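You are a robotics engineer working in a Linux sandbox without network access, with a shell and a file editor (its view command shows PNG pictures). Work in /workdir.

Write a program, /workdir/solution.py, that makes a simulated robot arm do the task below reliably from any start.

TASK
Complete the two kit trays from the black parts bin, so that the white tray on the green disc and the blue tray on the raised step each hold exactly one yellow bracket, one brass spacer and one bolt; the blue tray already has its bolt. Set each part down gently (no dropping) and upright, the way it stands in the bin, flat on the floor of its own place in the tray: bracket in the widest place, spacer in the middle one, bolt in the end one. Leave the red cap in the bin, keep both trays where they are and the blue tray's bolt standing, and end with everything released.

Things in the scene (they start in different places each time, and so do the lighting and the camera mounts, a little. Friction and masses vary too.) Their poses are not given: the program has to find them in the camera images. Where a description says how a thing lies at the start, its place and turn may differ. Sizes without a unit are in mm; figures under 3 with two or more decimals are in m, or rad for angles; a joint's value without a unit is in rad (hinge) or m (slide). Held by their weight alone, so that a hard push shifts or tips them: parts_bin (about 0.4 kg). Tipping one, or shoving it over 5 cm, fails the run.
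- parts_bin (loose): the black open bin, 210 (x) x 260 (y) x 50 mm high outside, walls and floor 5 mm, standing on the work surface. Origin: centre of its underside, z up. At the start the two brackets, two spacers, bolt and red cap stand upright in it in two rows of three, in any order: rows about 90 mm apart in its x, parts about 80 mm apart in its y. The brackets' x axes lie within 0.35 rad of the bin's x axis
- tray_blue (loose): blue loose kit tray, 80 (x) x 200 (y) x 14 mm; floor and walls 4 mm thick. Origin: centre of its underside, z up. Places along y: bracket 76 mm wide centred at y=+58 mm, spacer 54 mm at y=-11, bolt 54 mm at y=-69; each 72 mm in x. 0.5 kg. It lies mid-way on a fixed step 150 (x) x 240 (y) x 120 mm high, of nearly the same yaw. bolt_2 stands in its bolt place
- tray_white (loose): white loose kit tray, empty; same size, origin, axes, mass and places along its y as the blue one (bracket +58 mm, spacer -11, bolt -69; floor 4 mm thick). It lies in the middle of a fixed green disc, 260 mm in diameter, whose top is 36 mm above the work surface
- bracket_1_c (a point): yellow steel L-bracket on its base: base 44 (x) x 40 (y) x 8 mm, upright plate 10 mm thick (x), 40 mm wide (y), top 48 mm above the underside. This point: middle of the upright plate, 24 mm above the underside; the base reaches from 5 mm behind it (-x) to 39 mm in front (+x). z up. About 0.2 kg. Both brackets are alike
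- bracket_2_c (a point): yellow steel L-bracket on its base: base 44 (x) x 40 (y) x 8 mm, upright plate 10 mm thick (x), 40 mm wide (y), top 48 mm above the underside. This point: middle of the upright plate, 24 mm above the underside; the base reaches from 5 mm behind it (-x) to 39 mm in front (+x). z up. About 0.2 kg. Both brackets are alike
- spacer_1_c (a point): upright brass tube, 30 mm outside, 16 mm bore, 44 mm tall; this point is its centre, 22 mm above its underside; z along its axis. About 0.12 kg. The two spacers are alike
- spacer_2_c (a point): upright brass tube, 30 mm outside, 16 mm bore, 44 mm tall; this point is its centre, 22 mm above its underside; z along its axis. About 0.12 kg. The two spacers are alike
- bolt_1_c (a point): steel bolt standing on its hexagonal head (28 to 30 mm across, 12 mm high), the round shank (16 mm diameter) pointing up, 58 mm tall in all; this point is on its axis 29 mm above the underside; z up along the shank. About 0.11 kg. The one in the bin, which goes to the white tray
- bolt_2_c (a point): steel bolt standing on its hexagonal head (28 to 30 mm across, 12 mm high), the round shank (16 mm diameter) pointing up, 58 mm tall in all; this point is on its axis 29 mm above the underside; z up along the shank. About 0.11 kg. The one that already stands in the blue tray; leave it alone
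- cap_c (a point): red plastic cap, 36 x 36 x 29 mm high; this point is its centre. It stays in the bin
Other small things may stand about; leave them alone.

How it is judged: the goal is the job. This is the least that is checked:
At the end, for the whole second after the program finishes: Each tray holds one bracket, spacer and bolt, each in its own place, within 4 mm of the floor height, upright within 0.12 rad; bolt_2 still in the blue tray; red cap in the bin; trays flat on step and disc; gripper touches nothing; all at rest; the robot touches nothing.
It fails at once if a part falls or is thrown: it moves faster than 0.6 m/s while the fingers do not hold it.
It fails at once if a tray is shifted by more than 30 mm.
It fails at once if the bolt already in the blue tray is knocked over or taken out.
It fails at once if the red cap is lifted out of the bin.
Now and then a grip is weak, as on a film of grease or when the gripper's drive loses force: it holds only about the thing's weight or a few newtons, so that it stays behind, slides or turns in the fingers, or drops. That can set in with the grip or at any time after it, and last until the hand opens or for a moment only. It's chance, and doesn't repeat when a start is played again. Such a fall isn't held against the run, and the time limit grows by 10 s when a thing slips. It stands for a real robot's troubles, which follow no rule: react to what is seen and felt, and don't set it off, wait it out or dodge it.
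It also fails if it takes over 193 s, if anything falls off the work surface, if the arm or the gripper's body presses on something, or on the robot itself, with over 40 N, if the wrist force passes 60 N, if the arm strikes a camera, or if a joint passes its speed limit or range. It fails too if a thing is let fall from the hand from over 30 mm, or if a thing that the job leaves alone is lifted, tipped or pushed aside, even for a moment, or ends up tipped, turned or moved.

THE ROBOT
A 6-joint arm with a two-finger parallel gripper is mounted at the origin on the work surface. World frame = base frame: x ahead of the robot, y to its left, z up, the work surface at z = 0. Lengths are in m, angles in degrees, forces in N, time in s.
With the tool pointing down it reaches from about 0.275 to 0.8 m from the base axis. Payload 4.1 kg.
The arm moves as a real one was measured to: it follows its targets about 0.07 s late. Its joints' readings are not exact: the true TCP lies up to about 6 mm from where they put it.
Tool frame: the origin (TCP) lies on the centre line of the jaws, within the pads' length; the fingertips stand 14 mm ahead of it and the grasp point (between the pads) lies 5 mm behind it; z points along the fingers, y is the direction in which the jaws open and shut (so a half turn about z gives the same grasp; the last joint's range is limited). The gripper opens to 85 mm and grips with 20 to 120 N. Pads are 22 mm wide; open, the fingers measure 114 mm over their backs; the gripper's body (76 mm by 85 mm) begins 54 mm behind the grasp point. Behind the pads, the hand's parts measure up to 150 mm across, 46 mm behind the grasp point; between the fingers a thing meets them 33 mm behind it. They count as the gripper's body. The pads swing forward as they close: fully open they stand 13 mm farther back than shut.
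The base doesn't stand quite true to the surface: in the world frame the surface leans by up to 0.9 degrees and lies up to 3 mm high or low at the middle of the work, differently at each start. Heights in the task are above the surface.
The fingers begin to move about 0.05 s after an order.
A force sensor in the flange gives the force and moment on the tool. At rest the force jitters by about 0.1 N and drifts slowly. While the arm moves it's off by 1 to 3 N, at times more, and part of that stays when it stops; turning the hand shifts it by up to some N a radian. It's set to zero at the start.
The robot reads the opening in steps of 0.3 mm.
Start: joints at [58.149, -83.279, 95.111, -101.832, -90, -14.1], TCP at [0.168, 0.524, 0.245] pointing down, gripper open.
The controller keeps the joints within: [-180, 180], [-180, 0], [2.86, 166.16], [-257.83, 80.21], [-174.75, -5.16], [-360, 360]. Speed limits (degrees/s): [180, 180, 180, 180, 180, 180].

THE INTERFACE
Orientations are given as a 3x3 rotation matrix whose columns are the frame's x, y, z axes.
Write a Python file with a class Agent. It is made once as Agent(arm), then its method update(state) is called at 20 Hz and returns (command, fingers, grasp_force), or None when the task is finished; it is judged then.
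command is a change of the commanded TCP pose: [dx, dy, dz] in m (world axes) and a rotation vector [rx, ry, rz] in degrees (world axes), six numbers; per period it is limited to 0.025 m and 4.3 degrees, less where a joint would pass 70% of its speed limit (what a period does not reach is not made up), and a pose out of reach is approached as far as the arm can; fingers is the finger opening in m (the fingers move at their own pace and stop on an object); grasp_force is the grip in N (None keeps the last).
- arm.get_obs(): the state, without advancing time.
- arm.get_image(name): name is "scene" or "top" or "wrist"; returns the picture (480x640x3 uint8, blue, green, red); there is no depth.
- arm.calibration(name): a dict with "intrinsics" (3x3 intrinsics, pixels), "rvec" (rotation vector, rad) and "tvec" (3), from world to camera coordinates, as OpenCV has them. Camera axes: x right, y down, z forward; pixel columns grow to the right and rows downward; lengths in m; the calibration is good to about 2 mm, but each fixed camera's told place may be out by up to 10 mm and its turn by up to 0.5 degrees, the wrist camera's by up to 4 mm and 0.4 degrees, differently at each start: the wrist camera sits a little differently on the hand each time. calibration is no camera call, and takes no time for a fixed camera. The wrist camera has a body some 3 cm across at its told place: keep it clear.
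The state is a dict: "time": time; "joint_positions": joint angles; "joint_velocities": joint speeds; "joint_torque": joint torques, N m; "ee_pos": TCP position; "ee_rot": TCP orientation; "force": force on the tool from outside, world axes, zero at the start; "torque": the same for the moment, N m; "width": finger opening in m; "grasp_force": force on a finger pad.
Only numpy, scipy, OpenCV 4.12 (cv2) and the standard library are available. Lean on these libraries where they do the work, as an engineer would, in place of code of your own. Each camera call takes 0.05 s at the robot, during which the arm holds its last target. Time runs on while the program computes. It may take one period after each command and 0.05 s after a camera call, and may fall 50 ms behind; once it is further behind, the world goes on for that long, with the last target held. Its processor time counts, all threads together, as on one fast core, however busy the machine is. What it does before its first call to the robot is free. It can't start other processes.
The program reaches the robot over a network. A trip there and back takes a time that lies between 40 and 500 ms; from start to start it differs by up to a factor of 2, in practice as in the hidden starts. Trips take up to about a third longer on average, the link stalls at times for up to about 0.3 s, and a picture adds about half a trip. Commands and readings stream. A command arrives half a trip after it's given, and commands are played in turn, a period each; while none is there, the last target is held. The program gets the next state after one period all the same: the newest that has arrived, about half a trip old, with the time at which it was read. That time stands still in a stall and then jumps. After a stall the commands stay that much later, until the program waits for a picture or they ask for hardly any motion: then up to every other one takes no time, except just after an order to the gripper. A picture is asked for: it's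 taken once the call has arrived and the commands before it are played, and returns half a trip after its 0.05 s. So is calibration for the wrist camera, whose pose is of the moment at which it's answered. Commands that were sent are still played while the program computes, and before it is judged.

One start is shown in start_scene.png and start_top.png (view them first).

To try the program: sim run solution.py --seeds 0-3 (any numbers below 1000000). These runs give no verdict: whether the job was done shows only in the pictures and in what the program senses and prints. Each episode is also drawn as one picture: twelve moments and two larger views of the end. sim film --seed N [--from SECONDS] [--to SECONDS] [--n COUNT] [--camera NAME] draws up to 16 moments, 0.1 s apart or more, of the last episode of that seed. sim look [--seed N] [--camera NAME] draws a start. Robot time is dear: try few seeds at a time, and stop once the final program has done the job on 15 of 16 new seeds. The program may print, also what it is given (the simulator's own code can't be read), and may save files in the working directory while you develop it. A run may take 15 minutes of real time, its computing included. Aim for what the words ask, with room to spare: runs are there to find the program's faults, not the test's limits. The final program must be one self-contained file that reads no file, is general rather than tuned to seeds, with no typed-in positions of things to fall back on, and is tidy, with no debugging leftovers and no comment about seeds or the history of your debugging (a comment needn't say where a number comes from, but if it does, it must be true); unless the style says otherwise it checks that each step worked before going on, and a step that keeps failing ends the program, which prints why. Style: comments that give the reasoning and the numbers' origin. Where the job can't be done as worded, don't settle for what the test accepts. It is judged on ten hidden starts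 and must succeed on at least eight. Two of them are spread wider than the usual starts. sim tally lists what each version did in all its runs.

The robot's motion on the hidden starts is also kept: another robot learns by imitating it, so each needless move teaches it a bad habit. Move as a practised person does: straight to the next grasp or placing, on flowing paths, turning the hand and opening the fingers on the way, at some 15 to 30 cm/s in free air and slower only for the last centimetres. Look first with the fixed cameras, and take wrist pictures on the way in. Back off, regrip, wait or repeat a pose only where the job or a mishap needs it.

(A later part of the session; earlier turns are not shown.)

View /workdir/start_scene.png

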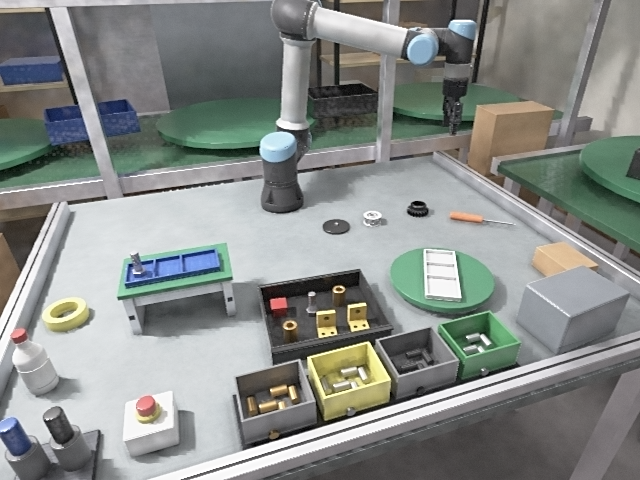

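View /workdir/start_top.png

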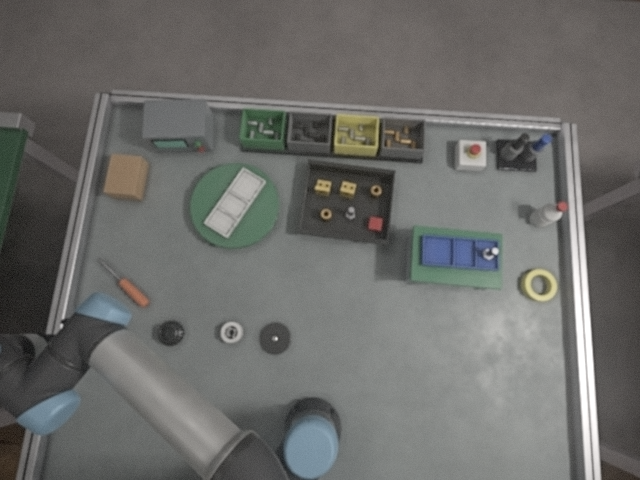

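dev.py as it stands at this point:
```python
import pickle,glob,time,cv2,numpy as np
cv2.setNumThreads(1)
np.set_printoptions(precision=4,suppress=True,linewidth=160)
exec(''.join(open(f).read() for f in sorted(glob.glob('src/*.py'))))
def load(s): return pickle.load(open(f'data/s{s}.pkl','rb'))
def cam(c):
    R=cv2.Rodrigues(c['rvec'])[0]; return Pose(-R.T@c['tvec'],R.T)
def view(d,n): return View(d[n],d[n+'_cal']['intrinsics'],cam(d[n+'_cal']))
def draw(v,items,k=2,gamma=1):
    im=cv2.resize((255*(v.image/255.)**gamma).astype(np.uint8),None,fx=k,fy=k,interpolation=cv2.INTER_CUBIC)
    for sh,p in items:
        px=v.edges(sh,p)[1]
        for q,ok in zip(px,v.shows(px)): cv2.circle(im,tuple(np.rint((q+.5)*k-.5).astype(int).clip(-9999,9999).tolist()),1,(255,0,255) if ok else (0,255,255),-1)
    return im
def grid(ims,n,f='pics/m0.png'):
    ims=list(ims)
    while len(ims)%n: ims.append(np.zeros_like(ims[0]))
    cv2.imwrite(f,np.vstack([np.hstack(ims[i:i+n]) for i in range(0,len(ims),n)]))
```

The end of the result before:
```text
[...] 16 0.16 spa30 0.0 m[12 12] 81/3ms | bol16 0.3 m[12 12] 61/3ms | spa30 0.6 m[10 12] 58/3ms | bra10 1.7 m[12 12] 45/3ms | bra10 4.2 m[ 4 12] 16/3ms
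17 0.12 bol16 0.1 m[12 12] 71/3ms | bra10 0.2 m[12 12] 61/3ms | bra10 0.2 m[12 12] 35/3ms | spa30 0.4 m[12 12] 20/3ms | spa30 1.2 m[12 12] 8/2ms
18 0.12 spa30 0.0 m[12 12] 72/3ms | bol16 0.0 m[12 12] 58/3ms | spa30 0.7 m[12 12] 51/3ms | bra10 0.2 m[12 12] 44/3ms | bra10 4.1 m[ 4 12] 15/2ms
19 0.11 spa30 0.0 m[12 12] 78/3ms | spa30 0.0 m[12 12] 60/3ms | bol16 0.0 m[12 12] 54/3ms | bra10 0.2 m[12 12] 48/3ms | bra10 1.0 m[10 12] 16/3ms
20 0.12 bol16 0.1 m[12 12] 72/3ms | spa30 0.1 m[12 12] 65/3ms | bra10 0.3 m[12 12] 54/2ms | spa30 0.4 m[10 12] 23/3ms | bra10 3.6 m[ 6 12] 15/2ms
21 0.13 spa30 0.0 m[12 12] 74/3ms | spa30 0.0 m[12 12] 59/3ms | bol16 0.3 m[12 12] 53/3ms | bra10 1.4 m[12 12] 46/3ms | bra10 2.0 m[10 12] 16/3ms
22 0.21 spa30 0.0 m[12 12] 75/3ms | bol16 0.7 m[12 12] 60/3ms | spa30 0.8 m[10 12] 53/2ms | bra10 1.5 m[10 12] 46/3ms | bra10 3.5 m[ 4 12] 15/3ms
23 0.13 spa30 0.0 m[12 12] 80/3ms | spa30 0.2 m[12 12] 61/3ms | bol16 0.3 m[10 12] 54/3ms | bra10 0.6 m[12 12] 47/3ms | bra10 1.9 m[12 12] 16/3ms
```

```bash
cd /workdir; sim run dbg.py --seeds 0,2
```

```text
seed 0: ran (46.45 s, 0.55 s of it while the program computed)
  peaks (forces smoothed over 0.04 s; joint_speed as a share of its limit): {'wrist_N': 29.93, 'joint_speed': 0.55}
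  printed:
       0.0 s  bolt to white 0.1
       8.3 s  touch True [ 0.1090571  -0.20517531  1.87085659]
       8.7 s  spacer to white 0.2
      17.0 s  touch True [-0.03134093  0.06872795 -0.07756002]
      17.4 s  bracket to white 0.8
      26.4 s  touch True [-0.06629188  0.087649   -1.52743206]
      26.9 s  spacer to blue 0.4
      35.9 s  touch True [-0.0396132   0.03164598 -1.17088988]
      36.4 s  bracket to blue 1.7
      43.9 s  touch True [-0.0845178   0.04465332  0.18875483]
    log 63_13663
seed 2: ran (42.47 s, 0.71 s of it while the program computed)
  peaks (forces smoothed over 0.04 s; joint_speed as a share of its limit): {'wrist_N': 34.76, 'joint_speed': 0.43}
  printed:
       0.0 s  spacer to white 0.1
       9.6 s  touch True [-0.02636954 -0.00471859  0.78006061]
      10.3 s  spacer to blue 0.0
      17.2 s  touch True [ 0.22186175 -0.10447791  0.15768257]
      17.7 s  bolt to white 0.6
      24.2 s  touch True [0.08366432 0.04896247 0.64988331]
      24.7 s  bracket to blue 3.9
      32.0 s  touch True [-0.0211946   0.05151581  0.02618454]
      32.5 s  bracket to white 3.8
      40.0 s  touch True [0.08904186 0.04983361 1.112769  ]
    log 44_13664
seed 0 drawn, picture: /workdir/pics/film_34_0.png
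seed 2 drawn, picture: /workdir/pics/film_34_2.png
2 run
```

View /workdir/pics/film_34_2.png

```bash
cd /workdir; cat >> dev.py <<'E'
def run(n): return pickle.load(open(sorted(glob.glob(f'data/run_*{n}*.pkl'))[-1],'rb'))
def pv(p): return View(p['image'],p['K'],Pose(*p['cam']),p['covered'])
E
python3 -c "
from dev import *
d=run('13663')
for st,c,r,o,dt in d['log']:
    if 2.6<st['time']<4.9 or 7.0<st['time']<9.2: print(round(st['time'],2),round(st['ee_pos'][2]*1e3,1),round(c[2]*1e3,1),round(o*1e3),round(st['width']*1e3,1),round(st['grasp_force'],1),st['force'].round(1),round(dt*1e3))
P=[p for p in d['pics'] if p['name']=='wrist']
grid([p['image'] for p in P[:9]],3)
"
```

View /workdir/pics/m0.png

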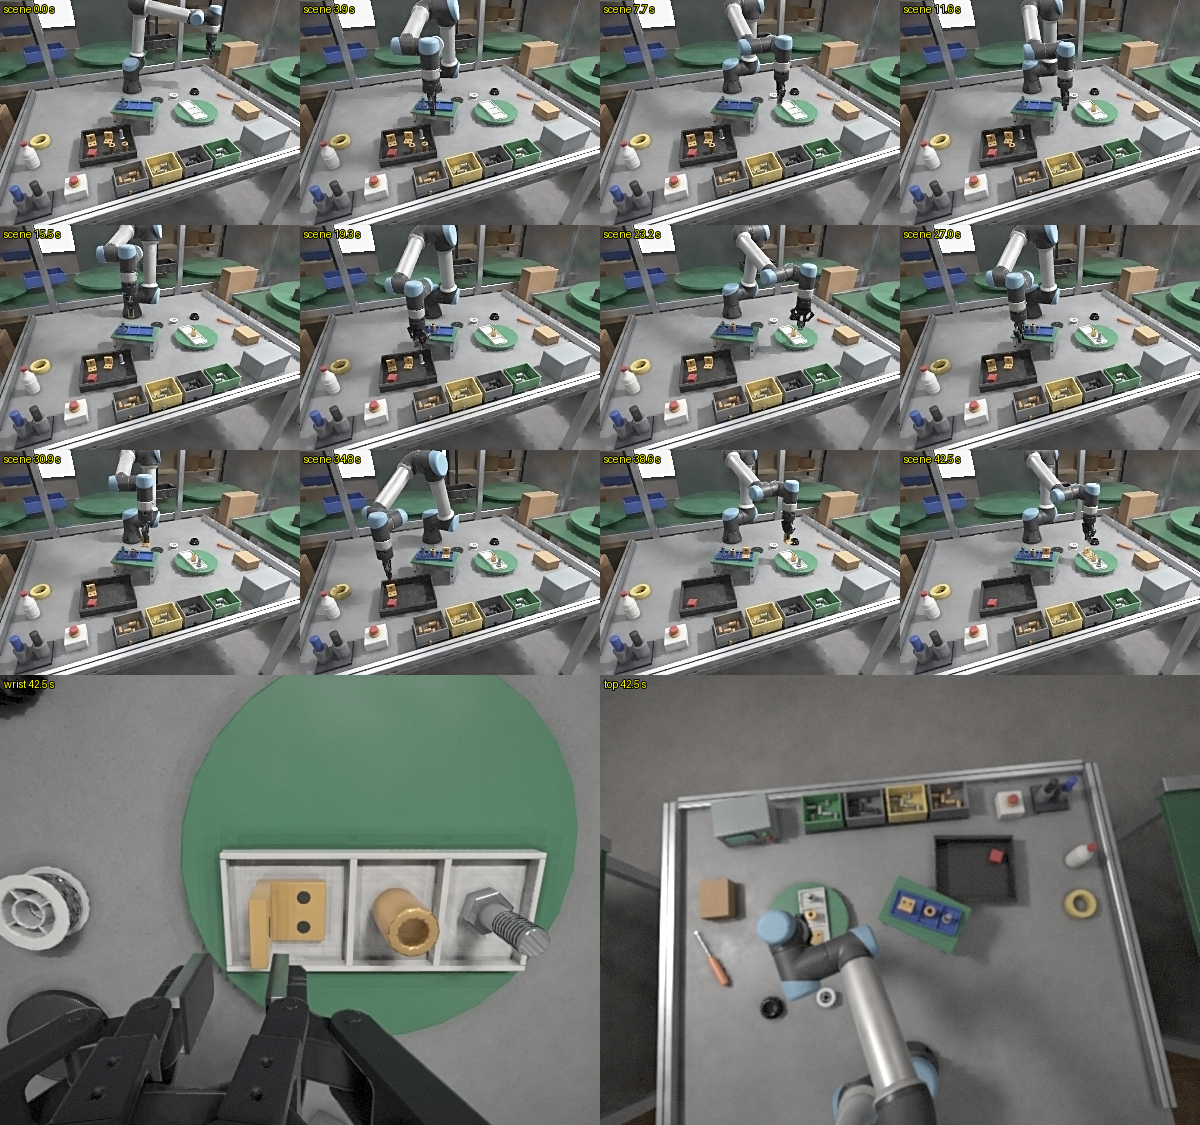

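```text
2.9 160.9 157.1 32 31.9 0.0 [-0.1 -0.1  0.1] 0
2.97 160.9 152.2 32 31.9 0.0 [-0.4  0.1  0.4] 0
3.02 160.6 145.5 32 31.9 0.0 [-0.3 -0.5  0.9] 0
3.07 159.1 136.9 32 31.9 0.0 [0.3 0.3 0.7] 0
3.12 156.1 126.3 32 31.9 0.0 [0.7 0.1 0.8] 0
3.16 152.1 113.6 32 31.9 0.0 [ 0.1 -0.1  0.7] 0
3.22 144.1 100.3 32 31.9 0.0 [ 0.1 -0.6  1.7] 0
3.26 136.7 87.0 32 31.9 0.0 [0.9 0.4 1.5] 0
3.32 124.0 74.4 32 31.9 0.0 [ 0.6 -1.2  1. ] 0
3.37 111.5 63.9 32 31.9 0.0 [-0.9 -1.   0.5] 0
3.41 100.5 55.3 32 31.9 0.0 [-1.4 -0.3  0.7] 0
3.47 85.1 48.8 32 31.9 0.0 [-0.4  0.4  0.1] 0
3.52 72.9 44.4 32 31.9 0.0 [ 0.3  0.6 -1.2] 0
3.56 64.1 41.0 32 31.9 0.0 [ 0.3 -1.1 -1.2] 0
3.62 54.3 37.7 32 31.9 0.0 [-0.4 -0.3 -1.5] 0
3.66 49.0 35.3 32 31.9 0.0 [-0.5 -0.2 -1.2] 0
3.72 43.7 33.9 32 31.9 0.0 [-0.3 -0.  -0.4] 0
3.76 40.8 33.9 0 31.9 0.0 [0.  0.1 0.3] 0
3.82 37.4 33.9 0 31.9 0.0 [0.6 0.  0.1] 0
3.87 35.1 33.9 0 31.9 0.0 [-0.  -0.  -0.3] 0
3.91 34.0 33.9 0 31.4 0.0 [ 0.1  0.2 -0.6] 0
3.97 33.7 33.9 0 23.7 0.0 [-0.3  0.1  0. ] 0
4.02 33.7 33.9 0 16.2 0.2 [ 1.  -0.3  1. ] 0
4.05 33.9 35.3 0 15.1 31.0 [-0.5  0.1  0.4] 5
4.12 33.9 38.3 0 15.1 31.0 [-0.3  0.1  0.2] 0
4.17 33.9 43.9 0 15.1 31.0 [-0.4  0.2  0.1] 0
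4.22 34.2 51.6 0 15.1 30.9 [ 0.1  0.1 -1.5] 0
4.26 35.5 61.6 0 15.1 30.9 [ 0.2 -0.3 -2.1] 0
4.32 39.2 73.5 0 15.1 30.9 [-0.3  0.2 -3.2] 0
4.36 43.4 86.0 0 15.1 30.9 [-0.3  0.1 -4.2] 0
4.42 51.7 96.5 0 15.1 30.9 [-0.9  0.8 -3.3] 0
4.46 59.7 104.6 0 15.1 30.9 [ 0.7  1.2 -3.8] 0
4.52 73.2 110.4 0 15.1 30.9 [ 0.2  1.4 -2.9] 0
4.56 83.4 113.7 0 15.1 30.9 [ 0.9  3.  -1.9] 0
4.62 95.9 115.8 0 15.1 30.9 [ 0.   1.1 -0.7] 0
4.66 103.1 117.3 0 15.1 30.9 [ 0.7  1.2 -0.5] 0
4.71 109.4 118.8 0 15.1 30.9 [-0.2  0.4  0.4] 0
4.77 113.7 120.3 0 15.1 30.9 [-0.9 -0.5 -0.6] 0
4.81 115.6 121.9 0 15.1 30.9 [-0.3 -0.3 -1.4] 0
4.87 117.4 123.8 0 15.1 30.9 [ 0.3 -0.1 -1.3] 0
7.2 148.8 144.9 0 15.1 30.9 [-0.6  0.7 -1.2] 1
7.25 148.8 139.7 0 15.1 30.9 [-0.9  0.5 -0.9] 0
7.3 148.2 132.5 0 15.1 30.9 [-0.8  0.3 -1. ] 0
7.35 146.5 123.2 0 15.1 30.9 [-0.6  0.3  0.1] 0
7.4 142.9 111.5 0 15.1 30.9 [-1.1  0.2  0.7] 0
7.45 137.3 99.8 0 15.1 30.9 [-1.1  0.7 -0.2] 0
7.49 130.9 90.2 0 15.1 30.9 [-0.9  0.6  0.7] 0
7.55 119.3 82.8 0 15.1 30.9 [ 0.4  0.6 -0.5] 0
7.6 107.8 77.5 0 15.1 30.9 [-0.1  0.4 -1.9] 0
7.64 98.5 73.8 0 15.1 30.9 [-0.8 -0.1 -2.3] 0
7.7 87.7 70.4 0 15.1 30.9 [-0.7  0.5 -2.9] 0
7.75 80.8 67.4 0 15.1 30.9 [-1.1  0.3 -2. ] 0
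7.8 76.0 65.6 0 15.1 30.9 [-0.3  0.6 -2.2] 0
7.84 73.3 65.6 0 15.1 30.9 [-0.4  0.3 -0.9] 0
7.89 70.2 65.6 0 15.1 30.9 [-0.3  0.5 -0.8] 0
7.95 67.1 65.0 0 15.1 30.9 [-0.8  0.3 -1.4] 0
8.0 65.6 64.4 0 15.1 30.9 [-1.   0.2 -1.9] 0
8.04 65.3 63.8 0 15.1 30.9 [-0.8  0.3 -1.3] 0
8.08 65.3 63.2 0 15.1 30.9 [-0.5  0.3 -0.8] 0
8.15 64.8 62.6 0 15.1 30.9 [-0.8  0.3 -1. ] 0
8.2 64.2 62.0 0 15.1 30.9 [-0.7  0.2 -1. ] 0
8.23 63.8 61.4 0 15.1 30.9 [-0.8  0.3 -0.3] 0
8.3 63.5 61.4 32 15.1 32.5 [-2.9  2.8 15.1] 0
8.34 63.4 61.4 32 15.1 33.2 [-4.2  4.  22.1] 0
8.39 63.2 61.4 32 15.1 34.0 [-5.2  5.3 29.6] 0
8.45 63.1 61.4 32 16.5 0.0 [-0.1 -0.8  3.4] 0
8.5 62.2 61.4 32 23.4 3.3 [ 1.8 -0.4  7.3] 0
8.55 61.9 62.9 32 30.8 0.9 [-0.5  0.1  1.9] 85
8.84 61.7 65.7 32 31.9 1.8 [ 0.4 -0.1  3.9] 0
8.89 61.7 71.1 32 31.9 1.5 [ 0.4 -0.4  2.9] 0
8.94 62.3 78.7 32 31.9 0.0 [-0.8 -0.2 -0.3] 0
8.98 63.6 88.5 32 31.9 0.0 [-1.1 -0.2 -0.3] 0
9.04 67.0 100.0 32 31.9 0.0 [-1.1 -0.2 -1.2] 0
9.08 71.4 109.8 46 31.9 0.0 [-1.7 -0.4 -1.3] 0
9.14 80.3 117.1 46 31.9 0.0 [-0.2  0.  -1. ] 0
9.19 90.4 122.7 46 31.9 0.0 [-0.5 -1.4 -1.4] 1
```

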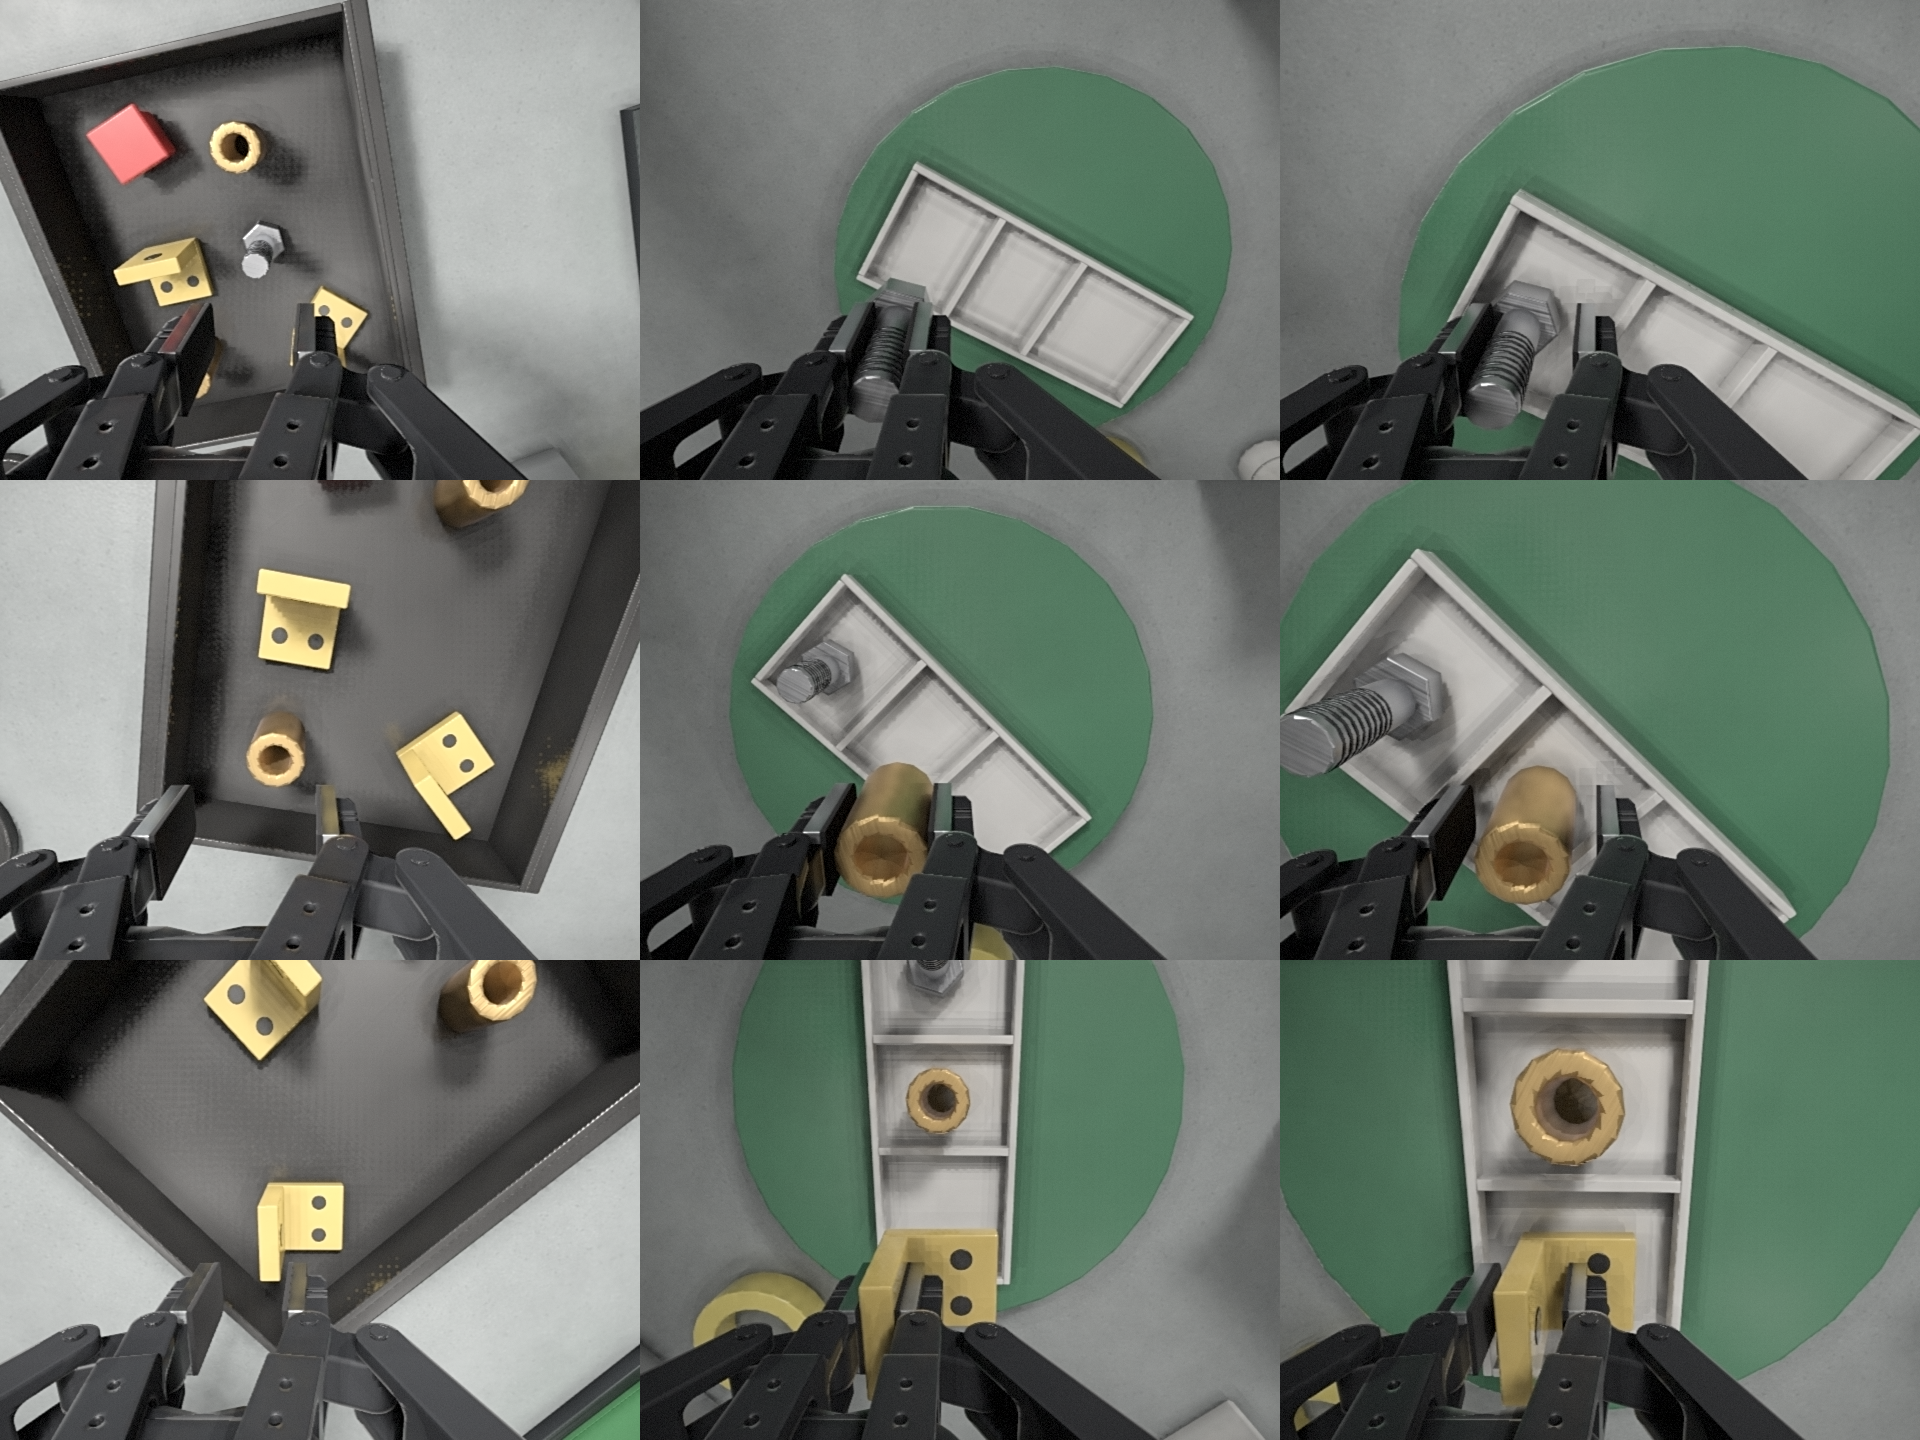

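```bash
cd /workdir; sim film --seed 0 --from 8.1 --to 9.2 --n 12 --camera wrist; python3 -c "
from dev import *
for n in ('13663','13664'):
  d=run(n);L=d['log']
  for i in range(1,len(L)):
    if L[i][3]>0 and L[i-1][3]==0:
        print([ (round(s['force'][2]),round(s['grasp_force']),round(s['width']*1e3)) for s,*_ in L[i-2:i+9]])
"
```

```text
picture: /workdir/pics/part_0_0.png
[(-1, 31, 15), (0, 31, 15), (15, 32, 15), (22, 33, 15), (30, 34, 15), (3, 0, 16), (7, 3, 23), (2, 1, 31), (4, 2, 32), (3, 1, 32), (0, 0, 32)]
[(-1, 30, 30), (-1, 30, 30), (4, 30, 30), (13, 31, 30), (20, 31, 30), (14, 13, 30), (0, 0, 37), (0, 0, 43), (0, 0, 46), (0, 0, 46), (-1, 0, 46)]
[(-1, 33, 10), (-1, 33, 10), (4, 34, 10), (10, 35, 10), (15, 36, 10), (6, 5, 10), (0, 0, 17), (0, 0, 23), (0, 1, 26), (0, 1, 26), (0, 1, 26)]
[(-1, 30, 30), (0, 30, 30), (6, 30, 30), (12, 31, 30), (17, 31, 30), (21, 31, 30), (0, 0, 34), (0, 0, 41), (0, 0, 46), (0, 0, 46), (0, 0, 46)]
[(-2, 34, 10), (-2, 34, 10), (5, 35, 10), (8, 35, 10), (8, 35, 10), (17, 37, 10), (16, 37, 10), (16, 37, 10), (0, 0, 17), (0, 0, 24), (0, 0, 26)]
[(-1, 30, 29), (-1, 30, 29), (4, 30, 29), (4, 30, 29), (22, 32, 29), (21, 32, 29), (27, 32, 29), (1, 0, 32), (0, 0, 39), (0, 0, 45), (0, 0, 46)]
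[(-1, 30, 29), (2, 30, 29), (15, 31, 29), (15, 31, 29), (32, 33, 29), (35, 33, 29), (23, 14, 30), (-1, 0, 36), (0, 0, 45), (0, 0, 46), (0, 0, 46)]
[(0, 30, 15), (-1, 30, 15), (9, 31, 15), (15, 32, 15), (21, 33, 15), (17, 12, 16), (0, 0, 22), (0, 0, 28), (0, 0, 32), (0, 0, 32), (0, 0, 32)]
[(-2, 34, 10), (-2, 34, 10), (9, 35, 10), (19, 36, 10), (29, 38, 10), (34, 39, 10), (0, 0, 15), (0, 0, 22), (0, 0, 26), (0, 0, 26), (0, 0, 26)]
[(-1, 34, 10), (-1, 34, 10), (14, 36, 10), (23, 37, 10), (31, 39, 10), (9, 3, 10), (0, 0, 17), (0, 0, 24), (0, 0, 26), (0, 0, 26), (-1, 0, 26)]
```

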